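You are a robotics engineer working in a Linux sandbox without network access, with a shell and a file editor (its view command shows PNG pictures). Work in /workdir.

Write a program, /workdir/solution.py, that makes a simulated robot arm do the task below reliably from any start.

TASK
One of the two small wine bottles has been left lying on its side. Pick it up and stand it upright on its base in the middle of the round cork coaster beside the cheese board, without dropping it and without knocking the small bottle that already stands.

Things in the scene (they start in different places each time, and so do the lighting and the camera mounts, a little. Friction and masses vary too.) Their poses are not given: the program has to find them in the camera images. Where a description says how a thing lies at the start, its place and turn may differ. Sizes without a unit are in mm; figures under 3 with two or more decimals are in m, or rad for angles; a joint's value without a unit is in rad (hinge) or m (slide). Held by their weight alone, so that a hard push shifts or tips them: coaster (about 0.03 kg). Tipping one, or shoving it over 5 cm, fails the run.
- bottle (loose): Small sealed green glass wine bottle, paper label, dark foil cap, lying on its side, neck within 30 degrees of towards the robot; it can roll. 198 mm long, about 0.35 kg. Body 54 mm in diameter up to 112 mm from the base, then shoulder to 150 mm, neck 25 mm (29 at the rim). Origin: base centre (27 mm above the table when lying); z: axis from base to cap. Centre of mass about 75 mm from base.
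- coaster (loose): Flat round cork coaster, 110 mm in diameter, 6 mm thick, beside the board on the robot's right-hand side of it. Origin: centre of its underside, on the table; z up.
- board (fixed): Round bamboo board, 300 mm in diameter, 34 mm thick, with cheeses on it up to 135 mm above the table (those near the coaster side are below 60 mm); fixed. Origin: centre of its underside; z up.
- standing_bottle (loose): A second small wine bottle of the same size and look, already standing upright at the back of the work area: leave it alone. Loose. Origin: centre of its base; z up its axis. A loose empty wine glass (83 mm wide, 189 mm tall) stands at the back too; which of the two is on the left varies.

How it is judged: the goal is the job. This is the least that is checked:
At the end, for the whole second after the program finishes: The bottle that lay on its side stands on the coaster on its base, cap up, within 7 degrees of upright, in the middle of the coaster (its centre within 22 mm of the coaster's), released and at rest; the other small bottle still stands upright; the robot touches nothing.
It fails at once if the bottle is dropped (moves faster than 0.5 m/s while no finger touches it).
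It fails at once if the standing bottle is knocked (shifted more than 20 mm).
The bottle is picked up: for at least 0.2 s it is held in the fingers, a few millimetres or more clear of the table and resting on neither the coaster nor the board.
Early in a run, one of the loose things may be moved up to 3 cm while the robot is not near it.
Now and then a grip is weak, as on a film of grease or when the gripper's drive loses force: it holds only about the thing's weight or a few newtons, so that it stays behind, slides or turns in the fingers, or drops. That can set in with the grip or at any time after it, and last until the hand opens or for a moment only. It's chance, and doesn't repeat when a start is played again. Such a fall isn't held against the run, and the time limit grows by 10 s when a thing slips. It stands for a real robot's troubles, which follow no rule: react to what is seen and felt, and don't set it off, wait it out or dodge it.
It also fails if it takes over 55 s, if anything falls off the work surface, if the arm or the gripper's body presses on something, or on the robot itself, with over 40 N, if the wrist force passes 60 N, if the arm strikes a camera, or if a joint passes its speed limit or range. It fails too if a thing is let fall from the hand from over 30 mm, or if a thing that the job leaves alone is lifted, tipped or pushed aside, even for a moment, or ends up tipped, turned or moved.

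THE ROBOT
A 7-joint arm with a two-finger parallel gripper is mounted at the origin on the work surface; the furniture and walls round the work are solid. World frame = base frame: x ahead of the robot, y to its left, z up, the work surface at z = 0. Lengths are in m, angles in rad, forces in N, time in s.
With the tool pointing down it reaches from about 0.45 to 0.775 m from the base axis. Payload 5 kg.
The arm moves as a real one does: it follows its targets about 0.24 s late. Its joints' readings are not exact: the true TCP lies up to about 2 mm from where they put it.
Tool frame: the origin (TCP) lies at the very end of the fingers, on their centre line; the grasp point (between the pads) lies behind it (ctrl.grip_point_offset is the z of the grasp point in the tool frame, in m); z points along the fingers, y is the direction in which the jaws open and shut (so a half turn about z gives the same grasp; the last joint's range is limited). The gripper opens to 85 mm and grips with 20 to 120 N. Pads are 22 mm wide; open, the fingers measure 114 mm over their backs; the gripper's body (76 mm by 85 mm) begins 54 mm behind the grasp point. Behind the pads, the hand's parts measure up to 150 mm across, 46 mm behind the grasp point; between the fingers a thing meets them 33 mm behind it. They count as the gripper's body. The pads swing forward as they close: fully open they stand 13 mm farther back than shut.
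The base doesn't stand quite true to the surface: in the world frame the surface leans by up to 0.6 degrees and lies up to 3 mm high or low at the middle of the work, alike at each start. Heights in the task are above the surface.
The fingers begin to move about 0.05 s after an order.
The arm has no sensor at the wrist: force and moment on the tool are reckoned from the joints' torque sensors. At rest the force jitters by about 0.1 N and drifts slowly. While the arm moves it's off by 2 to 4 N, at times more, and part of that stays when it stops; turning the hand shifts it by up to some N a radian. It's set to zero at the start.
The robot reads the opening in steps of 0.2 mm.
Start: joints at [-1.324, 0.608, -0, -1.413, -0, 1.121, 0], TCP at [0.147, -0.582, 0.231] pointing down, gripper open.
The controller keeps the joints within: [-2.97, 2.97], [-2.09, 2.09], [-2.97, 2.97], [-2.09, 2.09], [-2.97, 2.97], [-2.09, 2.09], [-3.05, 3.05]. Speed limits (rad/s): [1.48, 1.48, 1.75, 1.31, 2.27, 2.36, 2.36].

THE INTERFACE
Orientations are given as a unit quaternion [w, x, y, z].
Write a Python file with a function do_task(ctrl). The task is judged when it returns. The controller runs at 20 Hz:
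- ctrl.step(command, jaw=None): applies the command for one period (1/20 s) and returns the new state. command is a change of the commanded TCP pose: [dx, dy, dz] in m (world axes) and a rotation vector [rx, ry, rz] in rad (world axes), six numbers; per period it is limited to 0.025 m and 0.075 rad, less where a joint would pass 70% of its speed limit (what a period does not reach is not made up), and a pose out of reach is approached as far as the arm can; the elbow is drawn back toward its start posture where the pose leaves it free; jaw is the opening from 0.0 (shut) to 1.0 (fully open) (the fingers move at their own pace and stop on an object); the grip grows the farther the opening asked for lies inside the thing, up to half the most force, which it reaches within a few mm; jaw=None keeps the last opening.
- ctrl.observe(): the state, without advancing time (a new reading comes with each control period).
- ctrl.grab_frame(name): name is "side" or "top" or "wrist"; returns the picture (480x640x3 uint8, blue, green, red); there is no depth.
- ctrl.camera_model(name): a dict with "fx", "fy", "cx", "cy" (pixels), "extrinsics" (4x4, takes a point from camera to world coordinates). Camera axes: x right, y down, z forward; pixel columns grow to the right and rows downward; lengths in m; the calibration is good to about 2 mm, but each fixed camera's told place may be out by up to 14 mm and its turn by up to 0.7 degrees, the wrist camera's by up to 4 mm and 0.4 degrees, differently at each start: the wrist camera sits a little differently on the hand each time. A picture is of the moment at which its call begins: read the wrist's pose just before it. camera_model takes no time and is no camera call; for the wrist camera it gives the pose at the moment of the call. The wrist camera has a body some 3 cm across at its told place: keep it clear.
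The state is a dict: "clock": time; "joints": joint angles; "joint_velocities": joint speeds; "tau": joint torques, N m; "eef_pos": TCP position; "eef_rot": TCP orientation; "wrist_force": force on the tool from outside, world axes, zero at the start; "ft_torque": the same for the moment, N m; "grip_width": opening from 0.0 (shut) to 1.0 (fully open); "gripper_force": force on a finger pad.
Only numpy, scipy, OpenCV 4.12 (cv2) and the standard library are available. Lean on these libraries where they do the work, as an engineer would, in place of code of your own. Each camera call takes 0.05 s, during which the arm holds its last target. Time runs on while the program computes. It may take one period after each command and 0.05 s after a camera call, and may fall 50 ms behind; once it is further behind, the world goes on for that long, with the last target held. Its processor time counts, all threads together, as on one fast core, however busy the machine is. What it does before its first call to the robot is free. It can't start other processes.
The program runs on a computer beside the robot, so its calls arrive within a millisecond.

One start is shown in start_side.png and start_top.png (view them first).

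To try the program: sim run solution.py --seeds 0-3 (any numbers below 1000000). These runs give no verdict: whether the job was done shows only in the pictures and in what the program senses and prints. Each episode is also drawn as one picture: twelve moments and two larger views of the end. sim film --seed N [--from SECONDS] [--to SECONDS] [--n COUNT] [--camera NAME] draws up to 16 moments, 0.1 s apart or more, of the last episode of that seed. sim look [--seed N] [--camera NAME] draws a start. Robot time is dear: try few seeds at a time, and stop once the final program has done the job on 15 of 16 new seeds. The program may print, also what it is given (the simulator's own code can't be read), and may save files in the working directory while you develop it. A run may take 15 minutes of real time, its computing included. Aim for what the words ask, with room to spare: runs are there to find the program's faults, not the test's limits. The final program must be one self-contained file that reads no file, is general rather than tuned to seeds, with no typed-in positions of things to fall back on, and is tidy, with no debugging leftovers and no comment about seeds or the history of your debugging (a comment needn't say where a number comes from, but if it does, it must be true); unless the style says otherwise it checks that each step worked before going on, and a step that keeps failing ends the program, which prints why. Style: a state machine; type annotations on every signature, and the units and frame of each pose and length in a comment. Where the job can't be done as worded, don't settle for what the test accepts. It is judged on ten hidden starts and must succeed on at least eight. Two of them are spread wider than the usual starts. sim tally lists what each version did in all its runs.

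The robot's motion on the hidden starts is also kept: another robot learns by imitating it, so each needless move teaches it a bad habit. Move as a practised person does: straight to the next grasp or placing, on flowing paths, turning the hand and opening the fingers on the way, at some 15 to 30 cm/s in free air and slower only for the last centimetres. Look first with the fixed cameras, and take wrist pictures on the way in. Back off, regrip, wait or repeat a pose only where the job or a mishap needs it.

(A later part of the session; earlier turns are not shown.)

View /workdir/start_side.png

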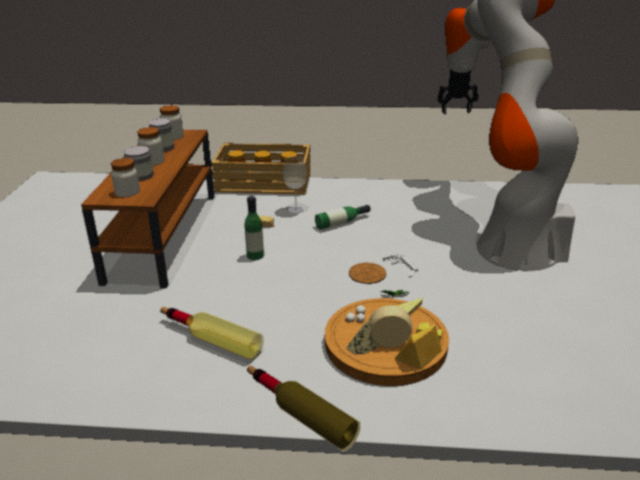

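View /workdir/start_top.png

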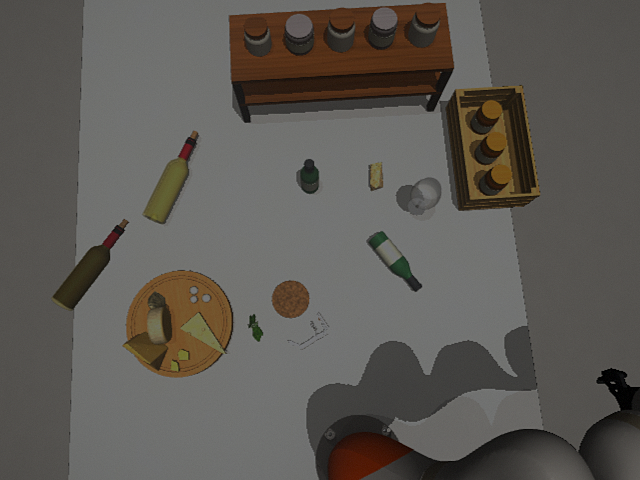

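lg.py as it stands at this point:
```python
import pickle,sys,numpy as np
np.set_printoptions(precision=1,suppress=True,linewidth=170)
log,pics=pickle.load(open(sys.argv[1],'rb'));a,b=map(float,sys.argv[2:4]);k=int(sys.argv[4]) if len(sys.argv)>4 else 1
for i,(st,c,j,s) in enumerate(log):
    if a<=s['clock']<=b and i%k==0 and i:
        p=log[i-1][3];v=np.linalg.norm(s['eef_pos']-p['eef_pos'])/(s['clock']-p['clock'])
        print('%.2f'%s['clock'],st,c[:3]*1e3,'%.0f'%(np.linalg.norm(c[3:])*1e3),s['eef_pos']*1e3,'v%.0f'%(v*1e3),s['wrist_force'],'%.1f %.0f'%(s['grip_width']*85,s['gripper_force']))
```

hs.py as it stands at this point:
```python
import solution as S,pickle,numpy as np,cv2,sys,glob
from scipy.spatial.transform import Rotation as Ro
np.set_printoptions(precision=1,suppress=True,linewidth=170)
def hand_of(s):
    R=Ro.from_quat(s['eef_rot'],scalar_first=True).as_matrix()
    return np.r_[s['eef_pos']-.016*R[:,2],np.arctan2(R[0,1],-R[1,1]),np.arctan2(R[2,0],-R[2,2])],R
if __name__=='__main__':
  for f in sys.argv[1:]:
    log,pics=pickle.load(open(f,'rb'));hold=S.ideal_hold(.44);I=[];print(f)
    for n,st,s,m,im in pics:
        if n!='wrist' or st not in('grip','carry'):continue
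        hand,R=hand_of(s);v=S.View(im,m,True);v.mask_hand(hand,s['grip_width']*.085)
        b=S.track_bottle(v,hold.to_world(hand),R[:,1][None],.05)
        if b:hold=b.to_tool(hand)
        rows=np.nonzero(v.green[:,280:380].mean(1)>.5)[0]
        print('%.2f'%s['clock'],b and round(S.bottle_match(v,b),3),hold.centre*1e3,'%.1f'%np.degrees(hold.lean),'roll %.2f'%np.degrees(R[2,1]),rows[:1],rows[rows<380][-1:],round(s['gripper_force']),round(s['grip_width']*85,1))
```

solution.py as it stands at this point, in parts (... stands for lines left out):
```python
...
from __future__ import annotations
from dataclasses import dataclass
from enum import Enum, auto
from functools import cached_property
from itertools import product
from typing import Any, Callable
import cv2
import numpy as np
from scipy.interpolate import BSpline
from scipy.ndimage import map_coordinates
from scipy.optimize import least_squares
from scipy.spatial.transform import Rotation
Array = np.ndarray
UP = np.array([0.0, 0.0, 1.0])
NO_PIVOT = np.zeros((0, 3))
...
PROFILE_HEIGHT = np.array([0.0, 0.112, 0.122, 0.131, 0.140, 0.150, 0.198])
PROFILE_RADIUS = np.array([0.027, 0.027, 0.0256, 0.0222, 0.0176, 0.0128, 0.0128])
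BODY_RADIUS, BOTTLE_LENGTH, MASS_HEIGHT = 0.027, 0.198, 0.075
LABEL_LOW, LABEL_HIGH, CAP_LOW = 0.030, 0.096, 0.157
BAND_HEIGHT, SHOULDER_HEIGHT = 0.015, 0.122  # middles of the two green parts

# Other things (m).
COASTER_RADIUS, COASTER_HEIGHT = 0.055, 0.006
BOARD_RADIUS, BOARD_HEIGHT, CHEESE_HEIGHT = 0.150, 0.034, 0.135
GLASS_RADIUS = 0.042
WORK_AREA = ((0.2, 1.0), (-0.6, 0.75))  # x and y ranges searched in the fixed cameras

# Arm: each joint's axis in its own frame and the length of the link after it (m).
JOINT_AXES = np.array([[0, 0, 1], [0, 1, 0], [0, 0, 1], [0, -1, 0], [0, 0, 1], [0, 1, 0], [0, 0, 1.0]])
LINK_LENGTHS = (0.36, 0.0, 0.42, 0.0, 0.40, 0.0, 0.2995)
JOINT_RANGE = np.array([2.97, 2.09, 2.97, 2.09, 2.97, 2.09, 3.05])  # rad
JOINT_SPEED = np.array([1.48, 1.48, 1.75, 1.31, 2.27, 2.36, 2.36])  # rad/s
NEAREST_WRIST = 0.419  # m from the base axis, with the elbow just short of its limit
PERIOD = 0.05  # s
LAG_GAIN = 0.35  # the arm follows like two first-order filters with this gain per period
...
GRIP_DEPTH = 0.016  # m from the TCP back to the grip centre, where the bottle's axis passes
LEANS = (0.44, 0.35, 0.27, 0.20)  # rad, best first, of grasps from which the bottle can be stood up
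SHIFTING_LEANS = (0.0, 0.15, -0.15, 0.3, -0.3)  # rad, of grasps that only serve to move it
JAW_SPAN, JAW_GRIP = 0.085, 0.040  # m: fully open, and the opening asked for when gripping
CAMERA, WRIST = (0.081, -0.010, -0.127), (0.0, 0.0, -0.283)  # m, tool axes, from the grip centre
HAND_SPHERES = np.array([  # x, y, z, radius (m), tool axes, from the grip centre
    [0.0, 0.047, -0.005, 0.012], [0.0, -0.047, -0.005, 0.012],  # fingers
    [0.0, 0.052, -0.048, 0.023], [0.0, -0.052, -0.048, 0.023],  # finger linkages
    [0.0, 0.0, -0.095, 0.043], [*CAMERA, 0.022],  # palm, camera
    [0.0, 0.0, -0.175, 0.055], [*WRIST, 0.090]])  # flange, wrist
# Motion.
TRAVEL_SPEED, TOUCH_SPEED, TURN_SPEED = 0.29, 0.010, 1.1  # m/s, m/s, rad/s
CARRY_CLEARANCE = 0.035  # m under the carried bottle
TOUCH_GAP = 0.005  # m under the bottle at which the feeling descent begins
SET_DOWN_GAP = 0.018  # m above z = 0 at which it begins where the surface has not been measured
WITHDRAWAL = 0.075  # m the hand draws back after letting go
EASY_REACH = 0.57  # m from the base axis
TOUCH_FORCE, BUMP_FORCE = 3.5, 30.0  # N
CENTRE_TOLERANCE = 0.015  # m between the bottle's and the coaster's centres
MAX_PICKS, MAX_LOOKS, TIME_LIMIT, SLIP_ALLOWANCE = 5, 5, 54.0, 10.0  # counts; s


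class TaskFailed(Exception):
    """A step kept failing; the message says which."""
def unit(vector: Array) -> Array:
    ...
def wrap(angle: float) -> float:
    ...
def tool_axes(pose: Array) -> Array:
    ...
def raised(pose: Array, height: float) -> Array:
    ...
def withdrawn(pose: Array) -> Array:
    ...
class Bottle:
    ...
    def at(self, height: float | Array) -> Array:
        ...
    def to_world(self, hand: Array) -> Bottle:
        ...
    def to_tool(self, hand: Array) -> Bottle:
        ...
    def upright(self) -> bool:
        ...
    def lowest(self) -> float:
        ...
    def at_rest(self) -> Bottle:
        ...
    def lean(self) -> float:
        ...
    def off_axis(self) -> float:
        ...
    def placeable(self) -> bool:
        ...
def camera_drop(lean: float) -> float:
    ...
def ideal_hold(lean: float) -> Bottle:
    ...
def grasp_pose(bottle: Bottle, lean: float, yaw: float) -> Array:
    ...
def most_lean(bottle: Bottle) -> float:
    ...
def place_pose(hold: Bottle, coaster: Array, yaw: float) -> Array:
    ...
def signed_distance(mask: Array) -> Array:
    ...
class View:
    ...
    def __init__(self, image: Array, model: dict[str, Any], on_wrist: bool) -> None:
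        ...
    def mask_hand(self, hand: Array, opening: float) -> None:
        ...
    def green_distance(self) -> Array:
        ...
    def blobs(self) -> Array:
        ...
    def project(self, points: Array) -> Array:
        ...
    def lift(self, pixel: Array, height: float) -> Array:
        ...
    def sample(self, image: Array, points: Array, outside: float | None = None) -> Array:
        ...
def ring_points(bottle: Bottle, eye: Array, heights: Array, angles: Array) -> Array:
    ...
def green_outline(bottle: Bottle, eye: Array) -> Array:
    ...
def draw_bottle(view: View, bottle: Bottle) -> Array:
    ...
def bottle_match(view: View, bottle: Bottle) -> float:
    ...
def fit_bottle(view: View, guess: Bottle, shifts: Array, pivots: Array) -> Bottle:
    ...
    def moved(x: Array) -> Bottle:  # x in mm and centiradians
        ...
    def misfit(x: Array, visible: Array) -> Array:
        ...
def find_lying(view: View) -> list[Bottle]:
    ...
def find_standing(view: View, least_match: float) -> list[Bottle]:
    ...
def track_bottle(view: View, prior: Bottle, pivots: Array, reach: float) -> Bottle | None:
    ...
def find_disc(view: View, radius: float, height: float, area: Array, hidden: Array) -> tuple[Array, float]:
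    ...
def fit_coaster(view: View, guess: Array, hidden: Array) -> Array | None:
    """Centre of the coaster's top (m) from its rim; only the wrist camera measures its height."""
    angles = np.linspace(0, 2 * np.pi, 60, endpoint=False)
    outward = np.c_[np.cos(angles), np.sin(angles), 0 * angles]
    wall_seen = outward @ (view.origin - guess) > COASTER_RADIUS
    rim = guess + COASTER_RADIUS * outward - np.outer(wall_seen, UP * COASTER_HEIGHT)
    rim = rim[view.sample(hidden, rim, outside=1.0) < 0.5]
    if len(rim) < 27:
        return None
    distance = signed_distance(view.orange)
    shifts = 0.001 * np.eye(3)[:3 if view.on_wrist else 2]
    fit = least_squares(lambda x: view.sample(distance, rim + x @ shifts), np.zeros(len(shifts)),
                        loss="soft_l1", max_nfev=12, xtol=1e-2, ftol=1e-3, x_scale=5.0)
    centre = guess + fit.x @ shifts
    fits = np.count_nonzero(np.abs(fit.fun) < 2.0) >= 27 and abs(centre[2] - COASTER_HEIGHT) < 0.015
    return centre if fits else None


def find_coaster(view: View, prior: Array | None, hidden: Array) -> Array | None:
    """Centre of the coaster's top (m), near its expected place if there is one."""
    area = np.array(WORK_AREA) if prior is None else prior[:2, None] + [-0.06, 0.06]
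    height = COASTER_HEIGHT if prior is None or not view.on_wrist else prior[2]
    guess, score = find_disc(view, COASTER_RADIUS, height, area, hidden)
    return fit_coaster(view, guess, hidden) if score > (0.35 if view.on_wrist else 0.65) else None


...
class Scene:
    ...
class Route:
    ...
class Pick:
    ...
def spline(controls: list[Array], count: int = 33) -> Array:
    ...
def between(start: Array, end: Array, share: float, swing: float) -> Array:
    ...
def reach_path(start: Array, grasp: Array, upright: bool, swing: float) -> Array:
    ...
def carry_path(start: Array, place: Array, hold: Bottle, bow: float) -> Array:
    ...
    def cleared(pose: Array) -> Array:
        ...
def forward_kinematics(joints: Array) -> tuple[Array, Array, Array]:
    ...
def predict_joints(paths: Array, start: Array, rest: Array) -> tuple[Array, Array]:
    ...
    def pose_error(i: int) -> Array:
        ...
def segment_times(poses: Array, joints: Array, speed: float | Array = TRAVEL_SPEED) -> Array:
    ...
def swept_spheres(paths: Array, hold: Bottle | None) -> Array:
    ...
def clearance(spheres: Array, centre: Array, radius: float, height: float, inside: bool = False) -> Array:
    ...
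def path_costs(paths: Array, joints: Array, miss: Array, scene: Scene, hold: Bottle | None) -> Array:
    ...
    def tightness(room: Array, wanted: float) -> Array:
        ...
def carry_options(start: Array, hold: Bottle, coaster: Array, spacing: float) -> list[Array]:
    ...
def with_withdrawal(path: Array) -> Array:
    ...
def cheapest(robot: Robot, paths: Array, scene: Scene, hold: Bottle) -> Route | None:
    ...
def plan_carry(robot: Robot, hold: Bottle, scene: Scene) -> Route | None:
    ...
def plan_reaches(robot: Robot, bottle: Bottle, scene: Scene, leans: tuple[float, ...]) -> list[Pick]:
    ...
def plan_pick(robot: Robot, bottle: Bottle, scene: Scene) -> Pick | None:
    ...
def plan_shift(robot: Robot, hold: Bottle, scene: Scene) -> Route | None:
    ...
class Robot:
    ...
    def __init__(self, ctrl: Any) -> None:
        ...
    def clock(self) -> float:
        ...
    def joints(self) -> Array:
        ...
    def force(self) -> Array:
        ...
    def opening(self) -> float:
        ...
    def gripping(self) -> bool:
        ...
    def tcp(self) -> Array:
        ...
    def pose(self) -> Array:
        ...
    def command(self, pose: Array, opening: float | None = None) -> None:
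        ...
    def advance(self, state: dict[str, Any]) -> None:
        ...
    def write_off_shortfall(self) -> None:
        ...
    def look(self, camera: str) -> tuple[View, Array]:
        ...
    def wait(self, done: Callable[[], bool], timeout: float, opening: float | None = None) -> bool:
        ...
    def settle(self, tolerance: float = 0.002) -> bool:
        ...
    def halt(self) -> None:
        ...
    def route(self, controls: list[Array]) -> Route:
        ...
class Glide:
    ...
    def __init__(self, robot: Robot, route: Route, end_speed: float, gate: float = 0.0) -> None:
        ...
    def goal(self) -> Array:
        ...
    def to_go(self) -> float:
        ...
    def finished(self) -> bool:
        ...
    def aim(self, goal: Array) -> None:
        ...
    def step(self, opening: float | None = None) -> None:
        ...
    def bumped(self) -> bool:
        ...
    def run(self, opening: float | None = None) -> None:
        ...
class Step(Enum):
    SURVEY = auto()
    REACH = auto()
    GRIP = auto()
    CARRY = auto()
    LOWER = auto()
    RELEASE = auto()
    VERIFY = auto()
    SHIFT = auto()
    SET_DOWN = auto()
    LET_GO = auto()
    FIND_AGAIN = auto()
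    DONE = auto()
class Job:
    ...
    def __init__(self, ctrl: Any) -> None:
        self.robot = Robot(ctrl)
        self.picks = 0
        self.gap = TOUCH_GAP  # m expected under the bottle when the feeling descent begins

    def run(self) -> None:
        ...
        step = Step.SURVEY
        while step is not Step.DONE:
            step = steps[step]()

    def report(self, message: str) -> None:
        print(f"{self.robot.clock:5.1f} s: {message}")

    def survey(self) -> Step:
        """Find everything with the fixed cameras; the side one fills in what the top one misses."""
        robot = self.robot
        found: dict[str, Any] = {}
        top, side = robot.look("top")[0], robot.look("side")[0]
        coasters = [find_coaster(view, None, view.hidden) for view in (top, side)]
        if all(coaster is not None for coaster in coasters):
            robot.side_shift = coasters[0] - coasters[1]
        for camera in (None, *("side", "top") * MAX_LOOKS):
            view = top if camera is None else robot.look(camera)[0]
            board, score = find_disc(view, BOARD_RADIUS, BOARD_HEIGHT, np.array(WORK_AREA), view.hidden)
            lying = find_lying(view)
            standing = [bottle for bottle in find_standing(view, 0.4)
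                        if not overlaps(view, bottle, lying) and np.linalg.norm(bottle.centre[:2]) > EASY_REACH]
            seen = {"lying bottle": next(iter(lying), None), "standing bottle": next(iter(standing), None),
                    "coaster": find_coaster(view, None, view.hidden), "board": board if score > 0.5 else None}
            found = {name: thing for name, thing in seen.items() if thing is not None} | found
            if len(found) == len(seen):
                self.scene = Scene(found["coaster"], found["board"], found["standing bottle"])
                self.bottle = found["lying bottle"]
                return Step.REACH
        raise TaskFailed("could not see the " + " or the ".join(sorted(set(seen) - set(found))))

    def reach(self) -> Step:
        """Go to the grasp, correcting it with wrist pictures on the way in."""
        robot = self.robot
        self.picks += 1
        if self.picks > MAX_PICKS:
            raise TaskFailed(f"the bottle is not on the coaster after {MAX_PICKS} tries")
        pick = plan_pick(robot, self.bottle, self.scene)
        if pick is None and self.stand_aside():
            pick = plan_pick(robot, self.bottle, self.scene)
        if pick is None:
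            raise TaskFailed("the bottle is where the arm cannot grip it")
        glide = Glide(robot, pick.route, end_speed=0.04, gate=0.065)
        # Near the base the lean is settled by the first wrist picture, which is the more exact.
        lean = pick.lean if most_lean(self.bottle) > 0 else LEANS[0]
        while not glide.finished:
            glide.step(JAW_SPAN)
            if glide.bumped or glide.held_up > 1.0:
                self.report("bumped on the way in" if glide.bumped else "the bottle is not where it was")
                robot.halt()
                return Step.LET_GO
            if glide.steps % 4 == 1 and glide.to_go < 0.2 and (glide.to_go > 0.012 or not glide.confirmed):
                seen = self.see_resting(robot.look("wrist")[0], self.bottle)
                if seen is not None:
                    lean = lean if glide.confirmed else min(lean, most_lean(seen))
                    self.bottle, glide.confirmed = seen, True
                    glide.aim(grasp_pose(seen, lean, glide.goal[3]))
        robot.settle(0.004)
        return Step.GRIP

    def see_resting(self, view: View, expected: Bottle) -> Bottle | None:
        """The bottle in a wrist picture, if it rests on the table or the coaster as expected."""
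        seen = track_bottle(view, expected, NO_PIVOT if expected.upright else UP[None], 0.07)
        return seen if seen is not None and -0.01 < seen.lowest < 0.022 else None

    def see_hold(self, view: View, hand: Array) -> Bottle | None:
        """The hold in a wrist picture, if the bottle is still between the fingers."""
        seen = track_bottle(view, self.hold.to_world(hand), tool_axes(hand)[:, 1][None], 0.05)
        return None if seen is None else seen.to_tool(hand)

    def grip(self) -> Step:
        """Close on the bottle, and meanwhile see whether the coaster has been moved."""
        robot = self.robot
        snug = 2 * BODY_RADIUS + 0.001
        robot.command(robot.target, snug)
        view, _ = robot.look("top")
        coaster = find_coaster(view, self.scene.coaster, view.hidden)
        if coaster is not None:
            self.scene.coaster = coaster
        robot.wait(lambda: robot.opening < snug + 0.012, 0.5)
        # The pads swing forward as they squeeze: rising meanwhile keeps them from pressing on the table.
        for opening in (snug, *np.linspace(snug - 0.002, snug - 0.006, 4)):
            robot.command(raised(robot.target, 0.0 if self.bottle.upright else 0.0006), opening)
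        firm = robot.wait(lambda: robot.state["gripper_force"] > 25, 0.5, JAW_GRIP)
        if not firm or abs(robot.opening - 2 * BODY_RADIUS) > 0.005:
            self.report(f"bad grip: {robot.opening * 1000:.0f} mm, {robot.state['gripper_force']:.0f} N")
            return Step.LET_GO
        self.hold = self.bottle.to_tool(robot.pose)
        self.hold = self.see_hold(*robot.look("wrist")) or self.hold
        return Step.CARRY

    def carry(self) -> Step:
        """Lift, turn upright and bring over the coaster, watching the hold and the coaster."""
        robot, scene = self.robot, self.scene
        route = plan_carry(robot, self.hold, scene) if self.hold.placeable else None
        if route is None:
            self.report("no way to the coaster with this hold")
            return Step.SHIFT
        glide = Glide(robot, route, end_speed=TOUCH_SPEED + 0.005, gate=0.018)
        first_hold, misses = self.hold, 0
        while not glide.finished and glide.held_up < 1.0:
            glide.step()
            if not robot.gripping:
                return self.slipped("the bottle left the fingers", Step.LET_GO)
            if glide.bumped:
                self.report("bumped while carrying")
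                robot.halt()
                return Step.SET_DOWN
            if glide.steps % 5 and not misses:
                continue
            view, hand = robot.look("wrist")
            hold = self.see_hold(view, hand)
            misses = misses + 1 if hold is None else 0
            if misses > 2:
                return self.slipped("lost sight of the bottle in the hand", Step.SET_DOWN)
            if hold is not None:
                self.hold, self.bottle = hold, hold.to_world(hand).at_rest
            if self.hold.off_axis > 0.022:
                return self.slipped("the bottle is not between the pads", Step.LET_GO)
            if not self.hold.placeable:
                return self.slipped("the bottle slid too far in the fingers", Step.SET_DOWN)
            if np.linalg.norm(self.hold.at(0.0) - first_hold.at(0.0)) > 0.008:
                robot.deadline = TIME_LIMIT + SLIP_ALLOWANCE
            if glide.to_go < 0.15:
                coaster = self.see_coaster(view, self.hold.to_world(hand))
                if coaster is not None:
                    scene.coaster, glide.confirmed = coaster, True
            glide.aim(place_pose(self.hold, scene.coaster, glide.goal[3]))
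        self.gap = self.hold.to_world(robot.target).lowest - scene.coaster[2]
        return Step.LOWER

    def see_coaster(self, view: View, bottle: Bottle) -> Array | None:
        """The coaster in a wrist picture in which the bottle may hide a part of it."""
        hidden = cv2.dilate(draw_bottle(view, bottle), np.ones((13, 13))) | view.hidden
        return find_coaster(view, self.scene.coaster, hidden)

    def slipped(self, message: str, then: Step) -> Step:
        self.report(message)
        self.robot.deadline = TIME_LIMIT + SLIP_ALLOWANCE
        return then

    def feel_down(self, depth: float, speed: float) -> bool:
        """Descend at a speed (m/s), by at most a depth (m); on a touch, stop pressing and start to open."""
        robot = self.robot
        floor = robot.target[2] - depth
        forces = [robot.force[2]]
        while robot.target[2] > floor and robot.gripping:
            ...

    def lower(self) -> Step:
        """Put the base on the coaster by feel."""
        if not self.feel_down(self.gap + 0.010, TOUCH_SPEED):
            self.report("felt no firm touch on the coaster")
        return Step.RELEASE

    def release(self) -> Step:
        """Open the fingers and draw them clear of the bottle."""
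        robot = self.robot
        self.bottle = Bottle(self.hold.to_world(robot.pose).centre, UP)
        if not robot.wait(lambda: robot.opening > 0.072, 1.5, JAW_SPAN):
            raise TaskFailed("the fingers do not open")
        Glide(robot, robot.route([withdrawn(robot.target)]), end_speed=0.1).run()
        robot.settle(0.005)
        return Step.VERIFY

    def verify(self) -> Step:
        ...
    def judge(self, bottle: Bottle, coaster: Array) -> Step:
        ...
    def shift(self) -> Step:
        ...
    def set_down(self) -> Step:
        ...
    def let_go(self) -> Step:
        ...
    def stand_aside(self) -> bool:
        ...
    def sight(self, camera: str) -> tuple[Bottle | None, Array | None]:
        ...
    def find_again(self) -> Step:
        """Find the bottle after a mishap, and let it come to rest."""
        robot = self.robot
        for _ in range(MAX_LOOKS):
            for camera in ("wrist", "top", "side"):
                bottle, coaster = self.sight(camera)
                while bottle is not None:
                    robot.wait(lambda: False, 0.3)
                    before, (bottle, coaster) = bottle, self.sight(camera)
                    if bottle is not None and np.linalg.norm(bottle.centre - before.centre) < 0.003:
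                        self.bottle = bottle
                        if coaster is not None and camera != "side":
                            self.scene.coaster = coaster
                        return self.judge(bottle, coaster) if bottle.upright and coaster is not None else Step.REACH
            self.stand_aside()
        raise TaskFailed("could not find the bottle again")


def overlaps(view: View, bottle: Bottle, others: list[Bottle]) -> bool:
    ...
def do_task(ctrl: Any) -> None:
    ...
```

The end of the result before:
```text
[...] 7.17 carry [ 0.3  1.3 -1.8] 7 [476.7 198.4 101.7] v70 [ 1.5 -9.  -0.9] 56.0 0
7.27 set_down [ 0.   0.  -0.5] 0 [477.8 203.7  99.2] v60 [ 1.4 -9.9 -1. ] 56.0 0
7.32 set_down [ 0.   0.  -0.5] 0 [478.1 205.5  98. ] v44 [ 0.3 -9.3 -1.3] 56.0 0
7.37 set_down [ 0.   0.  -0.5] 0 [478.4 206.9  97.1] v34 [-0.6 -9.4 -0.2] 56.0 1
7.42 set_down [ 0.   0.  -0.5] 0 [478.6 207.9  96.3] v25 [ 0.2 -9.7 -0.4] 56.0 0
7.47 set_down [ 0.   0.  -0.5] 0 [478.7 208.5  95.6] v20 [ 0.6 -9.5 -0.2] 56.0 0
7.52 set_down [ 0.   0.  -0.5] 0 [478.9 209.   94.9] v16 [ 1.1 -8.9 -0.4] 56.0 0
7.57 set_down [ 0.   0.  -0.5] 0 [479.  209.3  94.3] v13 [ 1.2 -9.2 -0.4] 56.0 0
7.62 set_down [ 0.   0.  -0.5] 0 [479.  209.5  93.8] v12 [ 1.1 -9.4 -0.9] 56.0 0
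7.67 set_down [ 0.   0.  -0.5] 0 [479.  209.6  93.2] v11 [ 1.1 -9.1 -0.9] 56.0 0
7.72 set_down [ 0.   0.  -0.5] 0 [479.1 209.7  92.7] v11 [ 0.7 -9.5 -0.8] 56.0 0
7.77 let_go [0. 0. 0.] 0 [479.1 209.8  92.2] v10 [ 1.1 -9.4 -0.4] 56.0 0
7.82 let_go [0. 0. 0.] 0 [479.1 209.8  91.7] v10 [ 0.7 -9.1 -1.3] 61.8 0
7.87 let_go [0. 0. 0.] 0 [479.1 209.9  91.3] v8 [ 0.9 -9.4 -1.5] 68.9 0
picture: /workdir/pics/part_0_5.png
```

```bash
cd /workdir; python3 - <<'E'
s=open('solution.py').read()
def rep(a,b,n=1):
    global s
    assert s.count(a)==n,(s.count(a),a)
    s=s.replace(a,b)
a=s.index("    def see_hold(");b=s.index("    def see_coaster(")
s=s[:a]+'''    def see_hold(self, view: View, hand: Array) -> Bottle | None:
        """The hold in a wrist picture, allowing for the bottle having slid or turned between the pads."""
        for angle in (0.0, 0.35, -0.35):
            turn = Rotation.from_rotvec([0.0, angle, 0.0])
            prior = Bottle(turn.apply(self.hold.centre), turn.apply(self.hold.axis)).to_world(hand)
            seen = track_bottle(view, prior, tool_axes(hand)[:, 1][None], 0.05)
            if seen is not None:
                return seen.to_tool(hand)
        return None

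    def grip(self) -> Step:
        """Close on the bottle; the first time, see meanwhile whether the coaster has been moved."""
        robot = self.robot
        grasp, snug = robot.target, 2 * BODY_RADIUS + 0.001
        robot.command(grasp, snug)
        if self.picks == 1:
            view, _ = robot.look("top")
            coaster = find_coaster(view, self.scene.coaster, view.hidden)
            self.scene.coaster = self.scene.coaster if coaster is None else coaster
        robot.wait(lambda: robot.opening < snug + 0.012, 0.5)
        # The pads swing forward as they squeeze: rising meanwhile keeps them from pressing on the table.
        for opening in (snug, *np.linspace(snug - 0.002, snug - 0.006, 4)):
            robot.command(raised(robot.target, 0.0 if self.bottle.upright else 0.0006), opening)
        firm = robot.wait(lambda: robot.state["gripper_force"] > FIRM_GRIP, 0.3, JAW_GRIP)
        if abs(robot.opening - 2 * BODY_RADIUS) > 0.005:
            self.report(f"the fingers closed to {robot.opening * 1000:.0f} mm, not on the bottle's body")
            return Step.LET_GO
        if not firm:
            self.report(f"weak grip, {robot.state['gripper_force']:.0f} N")
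            self.count_pick()
            robot.command(grasp, JAW_SPAN)
            self.open_fingers()
            return Step.GRIP
        self.hold = self.bottle.to_tool(robot.pose)
        self.hold = self.see_hold(*robot.look("wrist")) or self.hold
        return Step.CARRY

    def carry(self) -> Step:
        """Lift, turn upright and bring over the coaster, watching the hold and the coaster."""
        robot, scene = self.robot, self.scene
        route = plan_carry(robot, self.hold, scene) if self.hold.placeable else None
        if route is None:
            self.report("the bottle cannot be stood up from this grasp: moving it first")
            return Step.SHIFT
        glide = Glide(robot, route, end_speed=TOUCH_SPEED + 0.005, gate=0.018)
        while not glide.finished and glide.held_up < 1.0:
            glide.step()
            if not robot.gripping:
                return self.slipped("the bottle left the fingers", Step.LET_GO)
            if glide.bumped:
                self.report("bumped while carrying")
                robot.halt()
                return Step.SET_DOWN
            if glide.steps % 5:
                continue
            for _ in range(3):
                view, hand = robot.look("wrist")
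                hold = self.see_hold(view, hand)
                if hold is not None:
                    break
            else:
                return self.slipped("lost sight of the bottle in the hand", Step.SET_DOWN)
            self.hold, self.bottle = hold, hold.to_world(hand).at_rest
            if hold.off_axis > 0.022:
                return self.slipped("the bottle is not between the pads", Step.LET_GO)
            if not hold.placeable:
                return self.slipped("the bottle slid too far in the fingers", Step.SET_DOWN)
            if glide.to_go < 0.15:
                coaster = self.see_coaster(view, hold.to_world(hand))
                if coaster is not None:
                    scene.coaster, glide.confirmed = coaster, True
            glide.aim(place_pose(hold, scene.coaster, glide.goal[3]))
        if not glide.confirmed:
            self.report("the wrist camera did not find the coaster: going by the fixed cameras")
        return Step.LOWER

'''+s[b:]
rep('''        self.picks += 1
        if self.picks > MAX_PICKS:
            raise TaskFailed(f"the bottle is not on the coaster after {MAX_PICKS} tries")
''','''        self.count_pick()
''')
rep('''    def survey(self)''','''    def count_pick(self) -> None:
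        self.picks += 1
        if self.picks > MAX_PICKS:
            raise TaskFailed(f"the bottle is not on the coaster after {MAX_PICKS} tries")

    def open_fingers(self) -> None:
        if not self.robot.wait(lambda: self.robot.opening > 0.072, 1.5, JAW_SPAN):
            raise TaskFailed("the fingers do not open")

    def survey(self)''')
rep('''        if not robot.wait(lambda: robot.opening > 0.072, 1.5, JAW_SPAN):
            raise TaskFailed("the fingers do not open")
        Glide(robot, robot.route([withdrawn(robot.target)]), end_speed=0.1).run()
        robot.settle(0.005)
        return Step.VERIFY''','''        self.withdraw()
        return Step.VERIFY''')
rep('''        robot = self.robot
        if not robot.wait(lambda: robot.opening > 0.080, 1.5, JAW_SPAN):
            raise TaskFailed("the fingers do not open")
        Glide(robot, robot.route([withdrawn(robot.target)]), end_speed=0.1).run()
        robot.settle(0.005)
''','''        self.withdraw()
''')
rep('''        robot = self.robot
        self.bottle = Bottle(self.hold.to_world(robot.pose).centre, UP)
''','''        self.bottle = Bottle(self.hold.to_world(self.robot.pose).centre, UP)
''')
rep('''    def release(self) -> Step:
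        """Open the fingers and draw them clear of the bottle."""''','''    def withdraw(self) -> None:
        """Open the fingers and draw them clear of the bottle."""
        robot = self.robot
        self.open_fingers()
        Glide(robot, robot.route([withdrawn(robot.target)]), end_speed=0.1).run()
        robot.settle(0.005)

    def release(self) -> Step:
        """Leave the bottle standing."""''')
rep('''        if not self.feel_down(self.gap + 0.010''','''        gap = self.hold.to_world(self.robot.target).lowest - self.scene.coaster[2]
        if not self.feel_down(gap + 0.010''')
rep("        self.gap = TOUCH_GAP  # m expected under the bottle when the feeling descent begins\n","")
rep("TOUCH_FORCE, BUMP_FORCE = 3.5, 30.0","TOUCH_FORCE, BUMP_FORCE, FIRM_GRIP = 3.5, 30.0, 25.0")
open('solution.py','w').write(s)
E
cat > mk.sh <<'F'
mk(){ cat solution.py harness.py > $1; cat >> $1 <<E
def _fault(s,jaw):
    n=getattr(s,'n',0)
    if n or s.state=='carry': n=s.n=n+1
    if jaw is not None and jaw>.9 and n: s.n=999
    elif $2<=n<$2+$3: return $4/85
    elif n==$2+$3: return 40/85
    return jaw
E
}
F
. mk.sh; mk f1.py 3 200 53.9; mk f2.py 30 5 56
sim run f1.py --seeds 16 | grep -v drawn;sim run f2.py --seeds 17-18 | grep -v drawn; cat solution.py harness.py > dev.py; sim run dev.py --seeds 19-24 | grep -v drawn
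```

```text
seed 16: ran (11.43 s, 0.08 s of it while the program computed)
  peaks (forces smoothed over 0.04 s; joint_speed as a share of its limit): {'wrist_N': 19.81, 'joint_speed': 0.4}
  printed:
     10.1 s: the bottle stands 3 mm from the middle of the coaster
    survey>0.05 B[482.1 -71.2  27. ] yaw3 r487 C[603.7 109.3] S[ 703.6 -269.9] 
     reach>3.83 B[484.5 -58.3  32.2] F7 | grip>4.33 H[ 8.3 -0.2  2.4] 11.5 F15 
     carry>8.38 H[ 8.3 -0.1  1.4] 12.2 C[613.5 125.9  13.1] yaw-123 F8 | lower>9.03 gap1.3 F10 | release>10.08 F7 | verify>10.08
    d/run_222410071.pkl 23 pics
1 run
seed 17: ran (18.62 s, 0.22 s of it while the program computed)
  peaks (forces smoothed over 0.04 s; joint_speed as a share of its limit): {'wrist_N': 17.74, 'joint_speed': 0.47}
  printed:
      6.2 s: lost sight of the bottle in the hand
     17.2 s: the bottle stands 0 mm from the middle of the coaster
    survey>0.05 B[ 481.  -203.6   27. ] yaw-31 r522 C[456.7 233.9] S[702.2 116.9] 
     reach>3.48 B[ 494.9 -211.9   33.1] F4 | grip>3.98 H[ 0.6 -0.4 -0.8] 15.7 F13 
     carry>6.18 H[ 0.6 -0.5 -0.6] 15.2 C[486.4 245.1   9.3] yaw-81 F6 | set_down>6.18 | let_go>7.43 F4 | find_again>7.78 B[425.9 170.4  27. ] yaw-67 r459 C[472.5 250.2] S[702.2 116.9] F4 
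     reach>11.46 B[435.6 159.9  32. ] F5 | grip>11.96 H[ 0.3 -0.1  0.1] 25.1 F7 
     carry>15.46 H[ 0.4 -0.1  0.1] 25.0 C[486.9 239.4   9.1] yaw-88 F6 | lower>16.16 gap0.7 F21 | release>17.21 F5 | verify>17.21
    d/run_222446802.pkl 44 pics
seed 18: ran (18.47 s, 0.17 s of it while the program computed)
  peaks (forces smoothed over 0.04 s; joint_speed as a share of its limit): {'wrist_N': 12.81, 'joint_speed': 0.47}
  printed:
      6.8 s: lost sight of the bottle in the hand
     17.1 s: the bottle stands 1 mm from the middle of the coaster
    survey>0.05 B[599.3 -69.1  27. ] yaw-9 r603 C[611.4 191.2] S[825.3 168.5] 
     reach>4.10 B[590.3 -81.9  31. ] F6 | grip>4.60 H[ 0.6  0.9 -0.4] 25.6 F10 
     carry>6.80 H[ 0.7  0.8 -0.3] 24.9 C[621.8 187.6  10.8] yaw-76 F9 | set_down>6.80 | let_go>8.05 F4 | find_again>8.40 B[562.5 112.   27. ] yaw-65 r574 C[627.3 189.8] S[825.3 168.5] F4 
     reach>11.52 B[554.9 104.4  30.5] F4 | grip>12.02 H[0.5 0.8 0.3] 25.2 F7 
     carry>15.32 H[0.6 0.8 0.8] 24.8 C[624.  180.   13.9] yaw-99 F6 | lower>16.07 gap0.4 F19 | release>17.12 F6 | verify>17.12
    d/run_222455109.pkl 45 pics
2 run
seed 19: ran (10.74 s, 0.09 s of it while the program computed)
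  peaks (forces smoothed over 0.04 s; joint_speed as a share of its limit): {'wrist_N': 16.03, 'joint_speed': 0.4}
  printed:
      9.4 s: the bottle stands 12 mm from the middle of the coaster
    survey>0.05 B[505.3 -89.9  27. ] yaw-20 r513 C[521.2 253.1] S[752.8  90.2] 
     reach>3.84 B[ 490.2 -104.4   28.7] F5 | grip>4.34 H[ 8.8 -1.   0.4] 11.0 F12 
     carry>8.14 H[ 9.  -0.9  0.6] 10.4 C[485.3 252.9   7.1] yaw-89 F7 | lower>8.34 gap5.3 F11 | release>9.39 F5 | verify>9.39
    d/run_222479841.pkl 22 pics
seed 20: ran (10.6 s, 0.1 s of it while the program computed)
  peaks (forces smoothed over 0.04 s; joint_speed as a share of its limit): {'wrist_N': 18.35, 'joint_speed': 0.44}
  printed:
      9.2 s: the bottle stands 2 mm from the middle of the coaster
    survey>0.05 B[ 464.6 -241.7   27. ] yaw-18 r524 C[481.9 172.6] S[ 724.7 -291.6] 
     reach>3.40 B[ 463.8 -219.5   32.7] F7 | grip>3.90 H[ 0.5  0.4 -0.9] 16.1 F14 
     carry>7.45 H[0.4 0.5 0.3] 15.3 C[486.  188.9  11.8] yaw-88 F9 | lower>8.20 gap0.0 F15 | release>9.25 F9 | verify>9.25
    d/run_222472967.pkl 21 pics
seed 21: ran (11.41 s, 0.11 s of it while the program computed)
  peaks (forces smoothed over 0.04 s; joint_speed as a share of its limit): {'wrist_N': 19.3, 'joint_speed': 0.52}
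  printed:
     10.1 s: the bottle stands 1 mm from the middle of the coaster
    survey>0.05 B[555.    1.9  27. ] yaw-32 r555 C[571.7 211. ] S[ 757.1 -294.3] 
     reach>4.31 B[537.3 -10.8  30.9] F4 | grip>4.81 H[ 0.5  0.4 -0.4] 25.5 F16 
     carry>8.31 H[0.4 0.5 1.3] 24.6 C[577.5 196.1   9.6] yaw-96 F6 | lower>9.01 gap0.7 F14 | release>10.06 F6 | verify>10.06
    d/run_222472998.pkl 21 pics
seed 22: ran (11.52 s, 0.12 s of it while the program computed)
  peaks (forces smoothed over 0.04 s; joint_speed as a share of its limit): {'wrist_N': 13.81, 'joint_speed': 0.47}
  printed:
     10.2 s: the bottle stands 2 mm from the middle of the coaster
    survey>0.05 B[ 588.4 -158.3   27. ] yaw7 r609 C[549.4 198.7] S[775.3 112.8] 
     reach>3.87 B[ 588.6 -153.4   28.7] F5 | grip>4.37 H[ 0.3  0.6 -0.1] 25.5 F11 
     carry>8.47 H[0.4 0.8 0.6] 25.0 C[551.9 206.1  11. ] yaw-96 F6 | lower>9.12 gap0.9 F10 | release>10.17 F5 | verify>10.17
    d/run_222477682.pkl 23 pics
seed 23: ran (11.47 s, 0.12 s of it while the program computed)
  peaks (forces smoothed over 0.04 s; joint_speed as a share of its limit): {'wrist_N': 14.48, 'joint_speed': 0.4}
  printed:
     10.1 s: the bottle stands 1 mm from the middle of the coaster
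    survey>0.05 B[640.4   6.9  27. ] yaw-14 r640 C[549.9 218.4] S[ 746.4 -303.4] 
     reach>4.42 B[634.1  16.5  33. ] F9 | grip>4.92 H[ 0.3  0.6 -0.1] 25.7 F15 
     carry>8.42 H[0.4 0.9 0.9] 25.8 C[533.6 218.5  12.6] yaw-86 F9 | lower>9.07 gap1.0 F13 | release>10.12 F3 | verify>10.12
    d/run_222489229.pkl 21 pics
seed 24: ran (12.02 s, 0.12 s of it while the program computed)
  peaks (forces smoothed over 0.04 s; joint_speed as a share of its limit): {'wrist_N': 16.82, 'joint_speed': 0.49}
  printed:
     10.7 s: the bottle stands 1 mm from the middle of the coaster
    survey>0.05 B[ 584.8 -155.2   27. ] yaw15 r605 C[485.1 180.3] S[ 737.7 -243.6] 
     reach>3.87 B[ 595.4 -170.8   30.4] F6 | grip>4.37 H[ 0.4 -2.8  0.1] 25.1 F16 
     carry>8.87 H[ 0.6 -2.7  0.6] 24.8 C[501.  165.1   7.3] yaw-78 F8 | lower>9.62 gap0.5 F12 | release>10.67 F4 | verify>10.67
    d/run_222492171.pkl 25 pics
6 run
```

```bash
cd /workdir; python3 lg.py d/run_222479841.pkl 7.3 8.8; python3 - <<'E'
from hs import *
log,pics=pickle.load(open('d/run_222479841.pkl','rb'));I=[];C=np.array([.5,.253,.006]);hold=S.ideal_hold(.2)
for n,st,s,m,im in pics:
    if n=='top':
        v=S.View(im,m,False);print('top',S.find_coaster(v,None,v.hidden))
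    if n!='wrist' or s['clock']<6:continue
    hand,R=hand_of(s);v=S.View(im,m,True);v.mask_hand(hand,s['grip_width']*.085)
    b=S.track_bottle(v,hold.to_world(hand),R[:,1][None],.05) if st=='carry' else S.track_bottle(v,S.Bottle(b.centre,S.UP),S.NO_PIVOT,.07)
    hid=cv2.dilate(S.draw_bottle(v,b),np.ones((13,13)))|v.hidden
    g,sc=S.find_disc(v,.055,C[2],C[:2,None]+[-.06,.06],hid);c=S.find_coaster(v,C,hid);print(s['clock'],b.centre*1e3,g*1e3,round(sc,2),None if c is None else c*1e3)
    im=im.copy()
    if c is not None:
        C=c;a=np.linspace(0,6.28,40)
        for p in v.project(c+.055*np.c_[np.cos(a),np.sin(a),0*a]):cv2.circle(im,tuple(int(x) for x in p),2,(255,0,0),-1)
    I.append(im)
I=I[-6:];cv2.imwrite('m.png',np.vstack([np.hstack(I[:3]),np.hstack(I[3:])]))
E
```

View /workdir/m.png

```text
7.34 carry [ 0.6  1.  -1.8] 5 [478.7 261.8 109.5] v51 [ 0.  -1.2 -4. ] 52.9 64
7.44 carry [ 0.2  0.6 -1.5] 4 [480.6 264.7 106.4] v46 [-0.2 -1.6 -3.8] 52.9 64
7.49 carry [ 0.1  0.4 -1.4] 3 [481.2 265.8 105. ] v38 [-0.5 -1.7 -3.8] 52.9 64
7.54 carry [ 0.1  0.4 -1.3] 2 [481.7 266.8 103.6] v34 [-0.4 -2.  -3.6] 52.9 64
7.59 carry [ 0.1  0.3 -1.3] 1 [482.2 267.5 102.3] v32 [-0.1 -2.1 -3.8] 52.9 64
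7.64 carry [ 0.1  0.3 -1.3] 1 [482.5 268.2 101. ] v30 [ 0.6 -1.8 -3.8] 52.9 64
7.74 carry [ 0.1 -0.2 -1. ] 7 [483.  269.2  98.5] v28 [ 0.4 -1.6 -4.2] 52.9 64
7.79 carry [ 0.1 -0.1 -1. ] 5 [483.2 269.5  97.4] v23 [-0.2 -1.7 -3.7] 52.9 64
7.84 carry [ 0.1 -0.1 -0.4] 3 [483.3 269.8  96.5] v20 [ 0.3 -2.3 -3.6] 52.9 64
7.89 carry [ 0.  -0.1  0.1] 2 [483.5 269.9  95.6] v19 [ 0.7 -1.6 -3.8] 52.9 64
7.94 carry [ 0.  -0.1  0.1] 1 [483.6 269.9  94.7] v17 [-0.  -1.6 -4.4] 52.9 64
8.04 carry [ 0.  -0.1  0.1] 1 [483.7 269.9  93.6] v11 [-0.6 -1.4 -4.1] 52.9 64
8.09 carry [ 0.  -0.1  0. ] 1 [483.7 270.   93.5] v2 [-1.7 -1.2  0.5] 52.9 64
8.14 carry [ 0. -0.  0.] 1 [483.7 270.   93.5] v1 [-1.9 -1.3  2.5] 52.9 64
8.19 lower [ 0.   0.  -0.5] 0 [483.7 270.   93.5] v0 [-2.5 -1.4  3.6] 52.9 64
8.24 lower [ 0.   0.  -0.5] 0 [483.7 270.   93.5] v0 [-2.5 -1.8  4.9] 52.9 64
8.29 lower [ 0.   0.  -0.5] 0 [483.7 270.   93.5] v0 [-2.9 -1.8  7.2] 52.9 64
8.34 lower [0.  0.  2.4] 0 [483.7 270.   93.4] v1 [-3.4 -2.  10.2] 52.9 64
8.39 release [0. 0. 0.] 0 [483.8 269.9  92.9] v11 [-0.4 -0.5 -2.3] 58.7 0
8.44 release [0. 0. 0.] 0 [483.9 269.8  92.8] v3 [-0.8 -0.9 -2.1] 65.9 0
8.49 release [0. 0. 0.] 0 [483.9 269.8  93. ] v5 [-0.3 -0.9 -2.1] 72.8 0
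8.54 release [ 0.  -1.8  0.3] 0 [483.9 269.7  93.3] v5 [-0.2 -0.7 -1.8] 79.5 0
8.59 release [ 0.1 -3.5  0.7] 0 [483.9 269.7  93.5] v5 [-0.1 -0.3 -1.9] 84.6 0
8.64 release [ 0.1 -5.1  0.9] 0 [483.9 269.2  93.8] v10 [-0.3  0.8 -2. ] 84.9 0
8.69 release [ 0.2 -6.4  1.2] 0 [483.9 268.1  94.1] v24 [-0.   0.5 -1.8] 84.9 0
8.74 release [ 0.2 -7.5  1.4] 0 [483.9 266.   94.6] v43 [ 0.1  1.  -2.7] 84.9 0
8.79 release [ 0.2 -8.3  1.5] 0 [484.  262.7  95.2] v66 [ 0.3  2.9 -3.3] 84.9 0
top [0.5 0.3 0. ]
top [0.5 0.3 0. ]
6.1417 [437.7 102.8 110.2] [484.8 253.5   6. ] 0.91 [483.1 252.9   7.5]
6.4417 [445.3 154.  115. ] [487.5 249.5   7.5] 0.71 [485.3 252.9   7.1]
6.7417 [458.4 199.6 116.9] [485.8 249.5   7.1] 0.53 None
7.0417 [472.4 229.1 112.7] [485.8 253.4   7.1] 0.46 None
7.3417 [480.7 243.7 104.7] [485.8 257.3   7.1] 0.47 None
7.6417 [484.  251.3  95.3] [485.8 257.3   7.1] 0.47 None
7.9417 [485. 253.  89.] [489.7 253.4   7.1] 0.39 None
9.3917 [484.5 254.6  87.5] [485.8 241.6   7.1] 0.56 [485.1 242.1  11.5]
```

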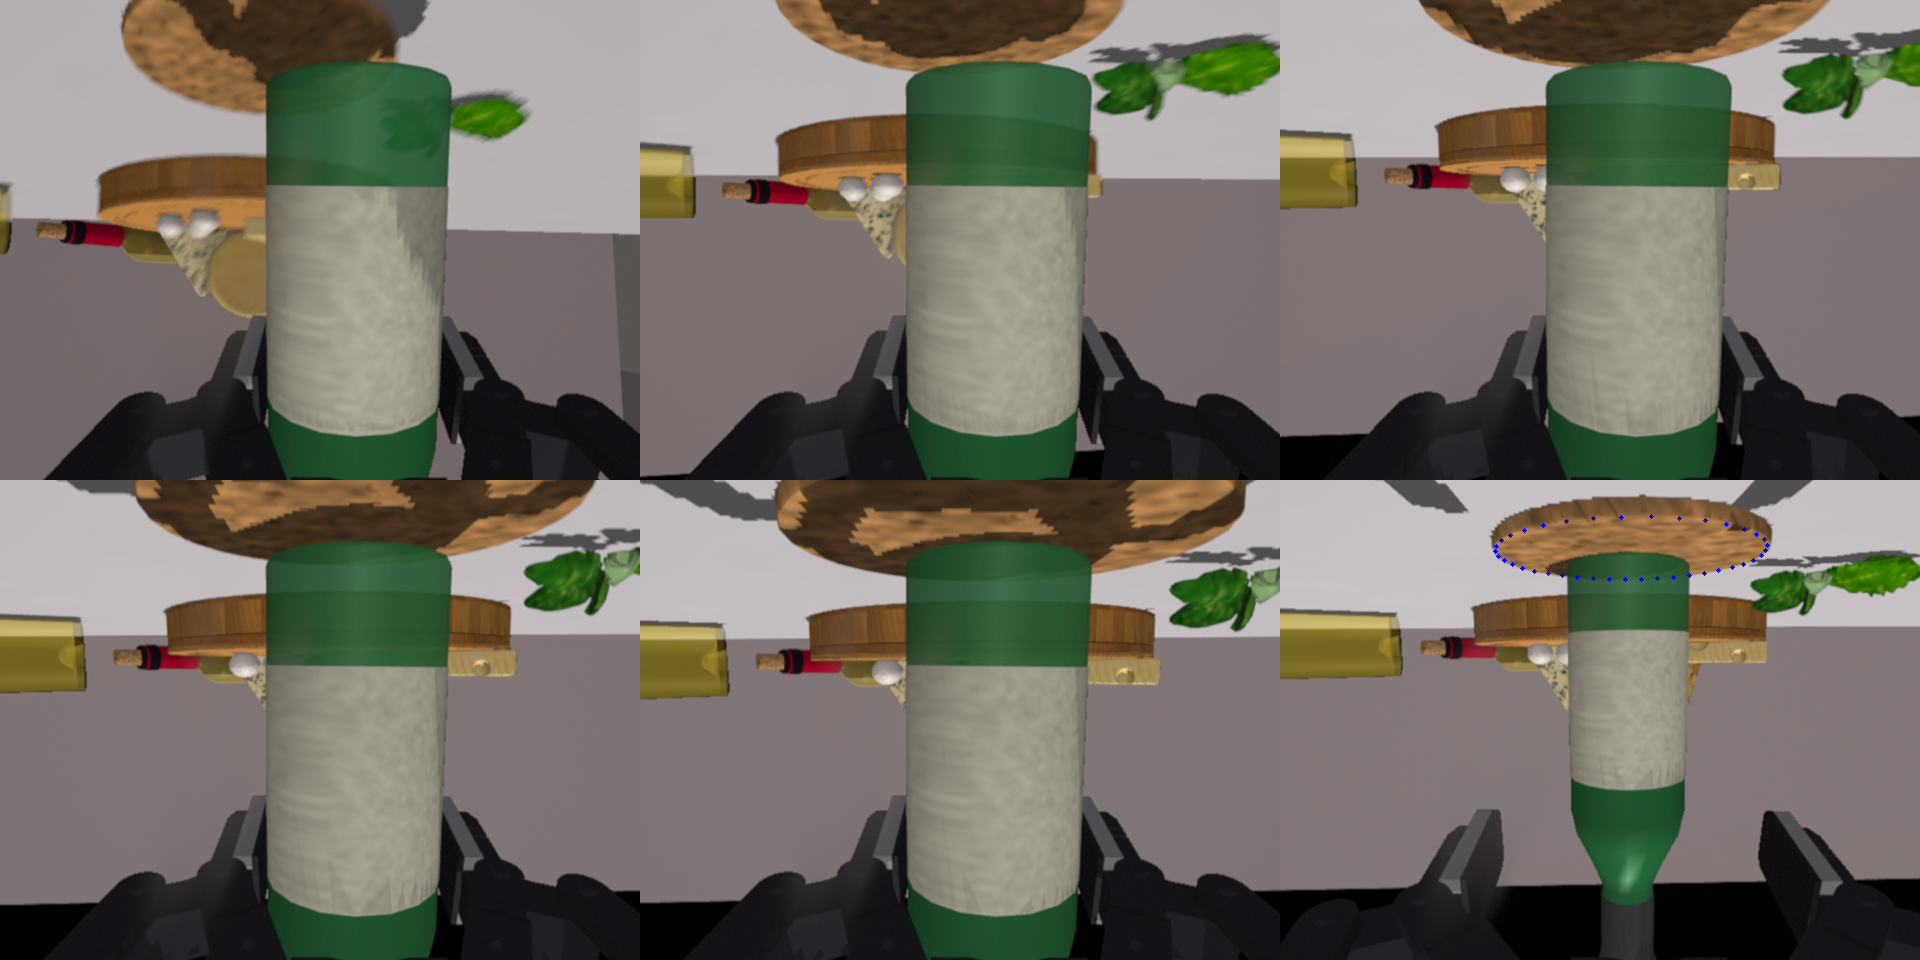

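```bash
cd /workdir; sed -i 's/if len(rim) < 27:/if len(rim) < LEAST_RIM:/; s/np.count_nonzero(np.abs(fit.fun) < 2.0) >= 27/np.count_nonzero(np.abs(fit.fun) < 2.0) >= max(LEAST_RIM, 0.7 * len(rim))/; s/^WORK_AREA = /LEAST_RIM = 14  # of the 60 points on the coaster'"'"'s rim that must be seen\nWORK_AREA = /; s/score > (0.35 if view.on_wrist else 0.65)/score > (0.25 if view.on_wrist else 0.65)/' solution.py; cat > cs.py <<'E'
from hs import *
for f in sorted(glob.glob('d/run*')):
    log,pics=pickle.load(open(f,'rb'))
    if any(l[0] in('set_down','let_go') for l in log):continue
    v=S.View(pics[0][4],pics[0][3],False);C=S.find_coaster(v,None,v.hidden);hold=None;out=[];ref=None
    W=[p for p in pics if p[0]=='wrist' and p[1] in('grip','carry','verify')]
    for i,(n,st,s,m,im) in enumerate(W):
        hand,R=hand_of(s);v=S.View(im,m,True);v.mask_hand(hand,s['grip_width']*.085)
        hold=hold or S.ideal_hold(round(hand[4],1))
        if i<len(W)-8:continue
        b=S.track_bottle(v,hold.to_world(hand),R[:,1][None],.05) if st!='verify' else S.track_bottle(v,S.Bottle(b.centre,S.UP),S.NO_PIVOT,.07)
        if st!='verify':hold=b.to_tool(hand)
        hid=cv2.dilate(S.draw_bottle(v,b),np.ones((13,13)))|v.hidden
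        c=S.find_coaster(v,C,hid);C=C if c is None else c;out.append(c)
    print(f[-13:-4],'%2.0f'%np.degrees(hold.lean),*['-' if c is None else str(((c-out[-1])*1e3).round().astype(int)) for c in out[:-1]])
E
python3 cs.py
```

```text
221896598 25 [-7  1 -2] [-5  2 -1] [-3  1 -1] [-2  0  0] [ 0 -1  0] [ 1 -2  0] [ 1 -2  0]
221899034 15 [-3  7 -3] [-2  5 -2] [-1  2 -1] [ 0  0 -1] [ 1 -2 -1] [ 1 -2  0] [ 1 -2  0]
221951429 13 [-6  7 -6] [-1 -2  0] [ 0 -2  0] [ 1 -4 -1] [ 1 -3 -1] [ 1 -3  0] [ 0 -3  0]
221952440 28 - - [-2  4 -3] [-1 -1  0] [ 0 -1  0] [ 0 -2  0] [ 0 -2  0]
221953078 24 [-4  0 -4] [-3  1 -4] [-1  0 -2] [ 0 -2  0] [ 1 -3  0] [ 1 -3  0] [ 1 -2  0]
221970444 30 [-4  0 -1] [-2  0  0] [-1  0  0] [ 0 -1  1] [ 0 -2  1] [ 0 -2  1] [ 0 -2  1]
221973437 25 - - - [ -2  15 -10] [-1  2 -1] [ 0 -1 -1] [ 0 -1 -1]
222410071 12 [-4  5 -1] [-2  3  0] [-1  2  0] [-2 -2  1] [-1 -3  0] [-1 -3  0] [-1 -3  0]
222472967 16 - [-3  3  1] [-2  5 -1] [-1 -1  1] [ 0 -2  0] [ 0 -2  0] [ 0 -3  0]
222472998 25 - [-3  3 -4] [-2  3 -4] [-1 -1  0] [ 0 -3  0] [ 0 -3  0] [ 0 -2  0]
222477682 25 [-6  3 -4] [-4  3 -2] [-2  3 -2] [-1 -1  0] [ 0 -2  0] [ 0 -2  0] [ 0 -2  0]
222479841 10 [-2 11 -4] [ 0 11 -4] [ 1  3 -2] [ 1  0 -1] [ 1 -1 -1] [ 0 -3  0] [ 0 -3  0]
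222489229 26 [-4  3 -1] [-3  3 -1] [-1  2 -1] [0 0 0] [ 0 -1  0] [ 1 -2  0] [ 1 -2  0]
222492171 25 [-1  0  0] [ 0 -2  0] [ 1 -2  0] [ 1 -2  0] [ 1 -2  0] [ 0 -2  0] [ 0 -2  0]
```

```bash
cd /workdir; python3 lg.py d/run_222410071.pkl 4.4 5.2 4; python3 - <<'E'
s=open('solution.py').read()
a='''                    scene.coaster, glide.confirmed = coaster, True
'''
assert a in s
s=s.replace(a,'''                    scene.coaster = coaster
                    glide.confirmed |= np.linalg.norm((self.bottle.centre - coaster)[:2]) < 0.04
''')
open('solution.py','w').write(s)
E
cat solution.py harness.py > dev.py; sim run dev.py --seeds 11,19 | grep -v drawn
```

```text
4.58 carry [-0.8  1.4  6.2] 24 [479.2 -58.5  21. ] v29 [ 2.8  0.5 -3.3] 53.9 15
4.83 carry [-1.5  3.4  4.3] 55 [477.3 -55.2  37.6] v77 [ 2.9  0.9 -4.2] 53.9 14
5.08 carry [-1.   3.6  2.6] 55 [472.7 -44.5  56. ] v83 [ 3.4  1.6 -3.4] 53.9 14
seed 11: ran (10.77 s, 0.07 s of it while the program computed)
  peaks (forces smoothed over 0.04 s; joint_speed as a share of its limit): {'wrist_N': 15.63, 'joint_speed': 0.4}
  printed:
      9.4 s: the bottle stands 1 mm from the middle of the coaster
    survey>0.05 B[457.1 -99.4  27. ] yaw-40 r468 C[470.4 170.8] S[744.7 124.5] 
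     reach>3.97 B[ 473.2 -117.5   27.7] F5 | grip>4.47 H[ 0.8  1.3 -0.3] 15.5 F14 
     carry>7.72 H[ 1.   1.3 -0.5] 15.4 C[488.3 176.2  13.3] yaw-87 F10 | lower>8.37 gap1.2 F12 | release>9.42 F7 | verify>9.42
    d/run_222558849.pkl 21 pics
seed 19: ran (10.87 s, 0.07 s of it while the program computed)
  peaks (forces smoothed over 0.04 s; joint_speed as a share of its limit): {'wrist_N': 16.12, 'joint_speed': 0.39}
  printed:
      9.5 s: the bottle stands 1 mm from the middle of the coaster
    survey>0.05 B[505.3 -89.9  27. ] yaw-20 r513 C[521.2 253.1] S[752.8  90.2] 
     reach>3.83 B[ 490.2 -104.4   28.6] F5 | grip>4.33 H[ 8.9 -1.   0.5] 10.9 F12 
     carry>7.88 H[ 8.9 -1.  -0. ] 10.9 C[485.7 238.6  11.2] yaw-89 F8 | lower>8.47 gap1.5 F6 | release>9.53 F4 | verify>9.53
    d/run_222558644.pkl 21 pics
2 run
```

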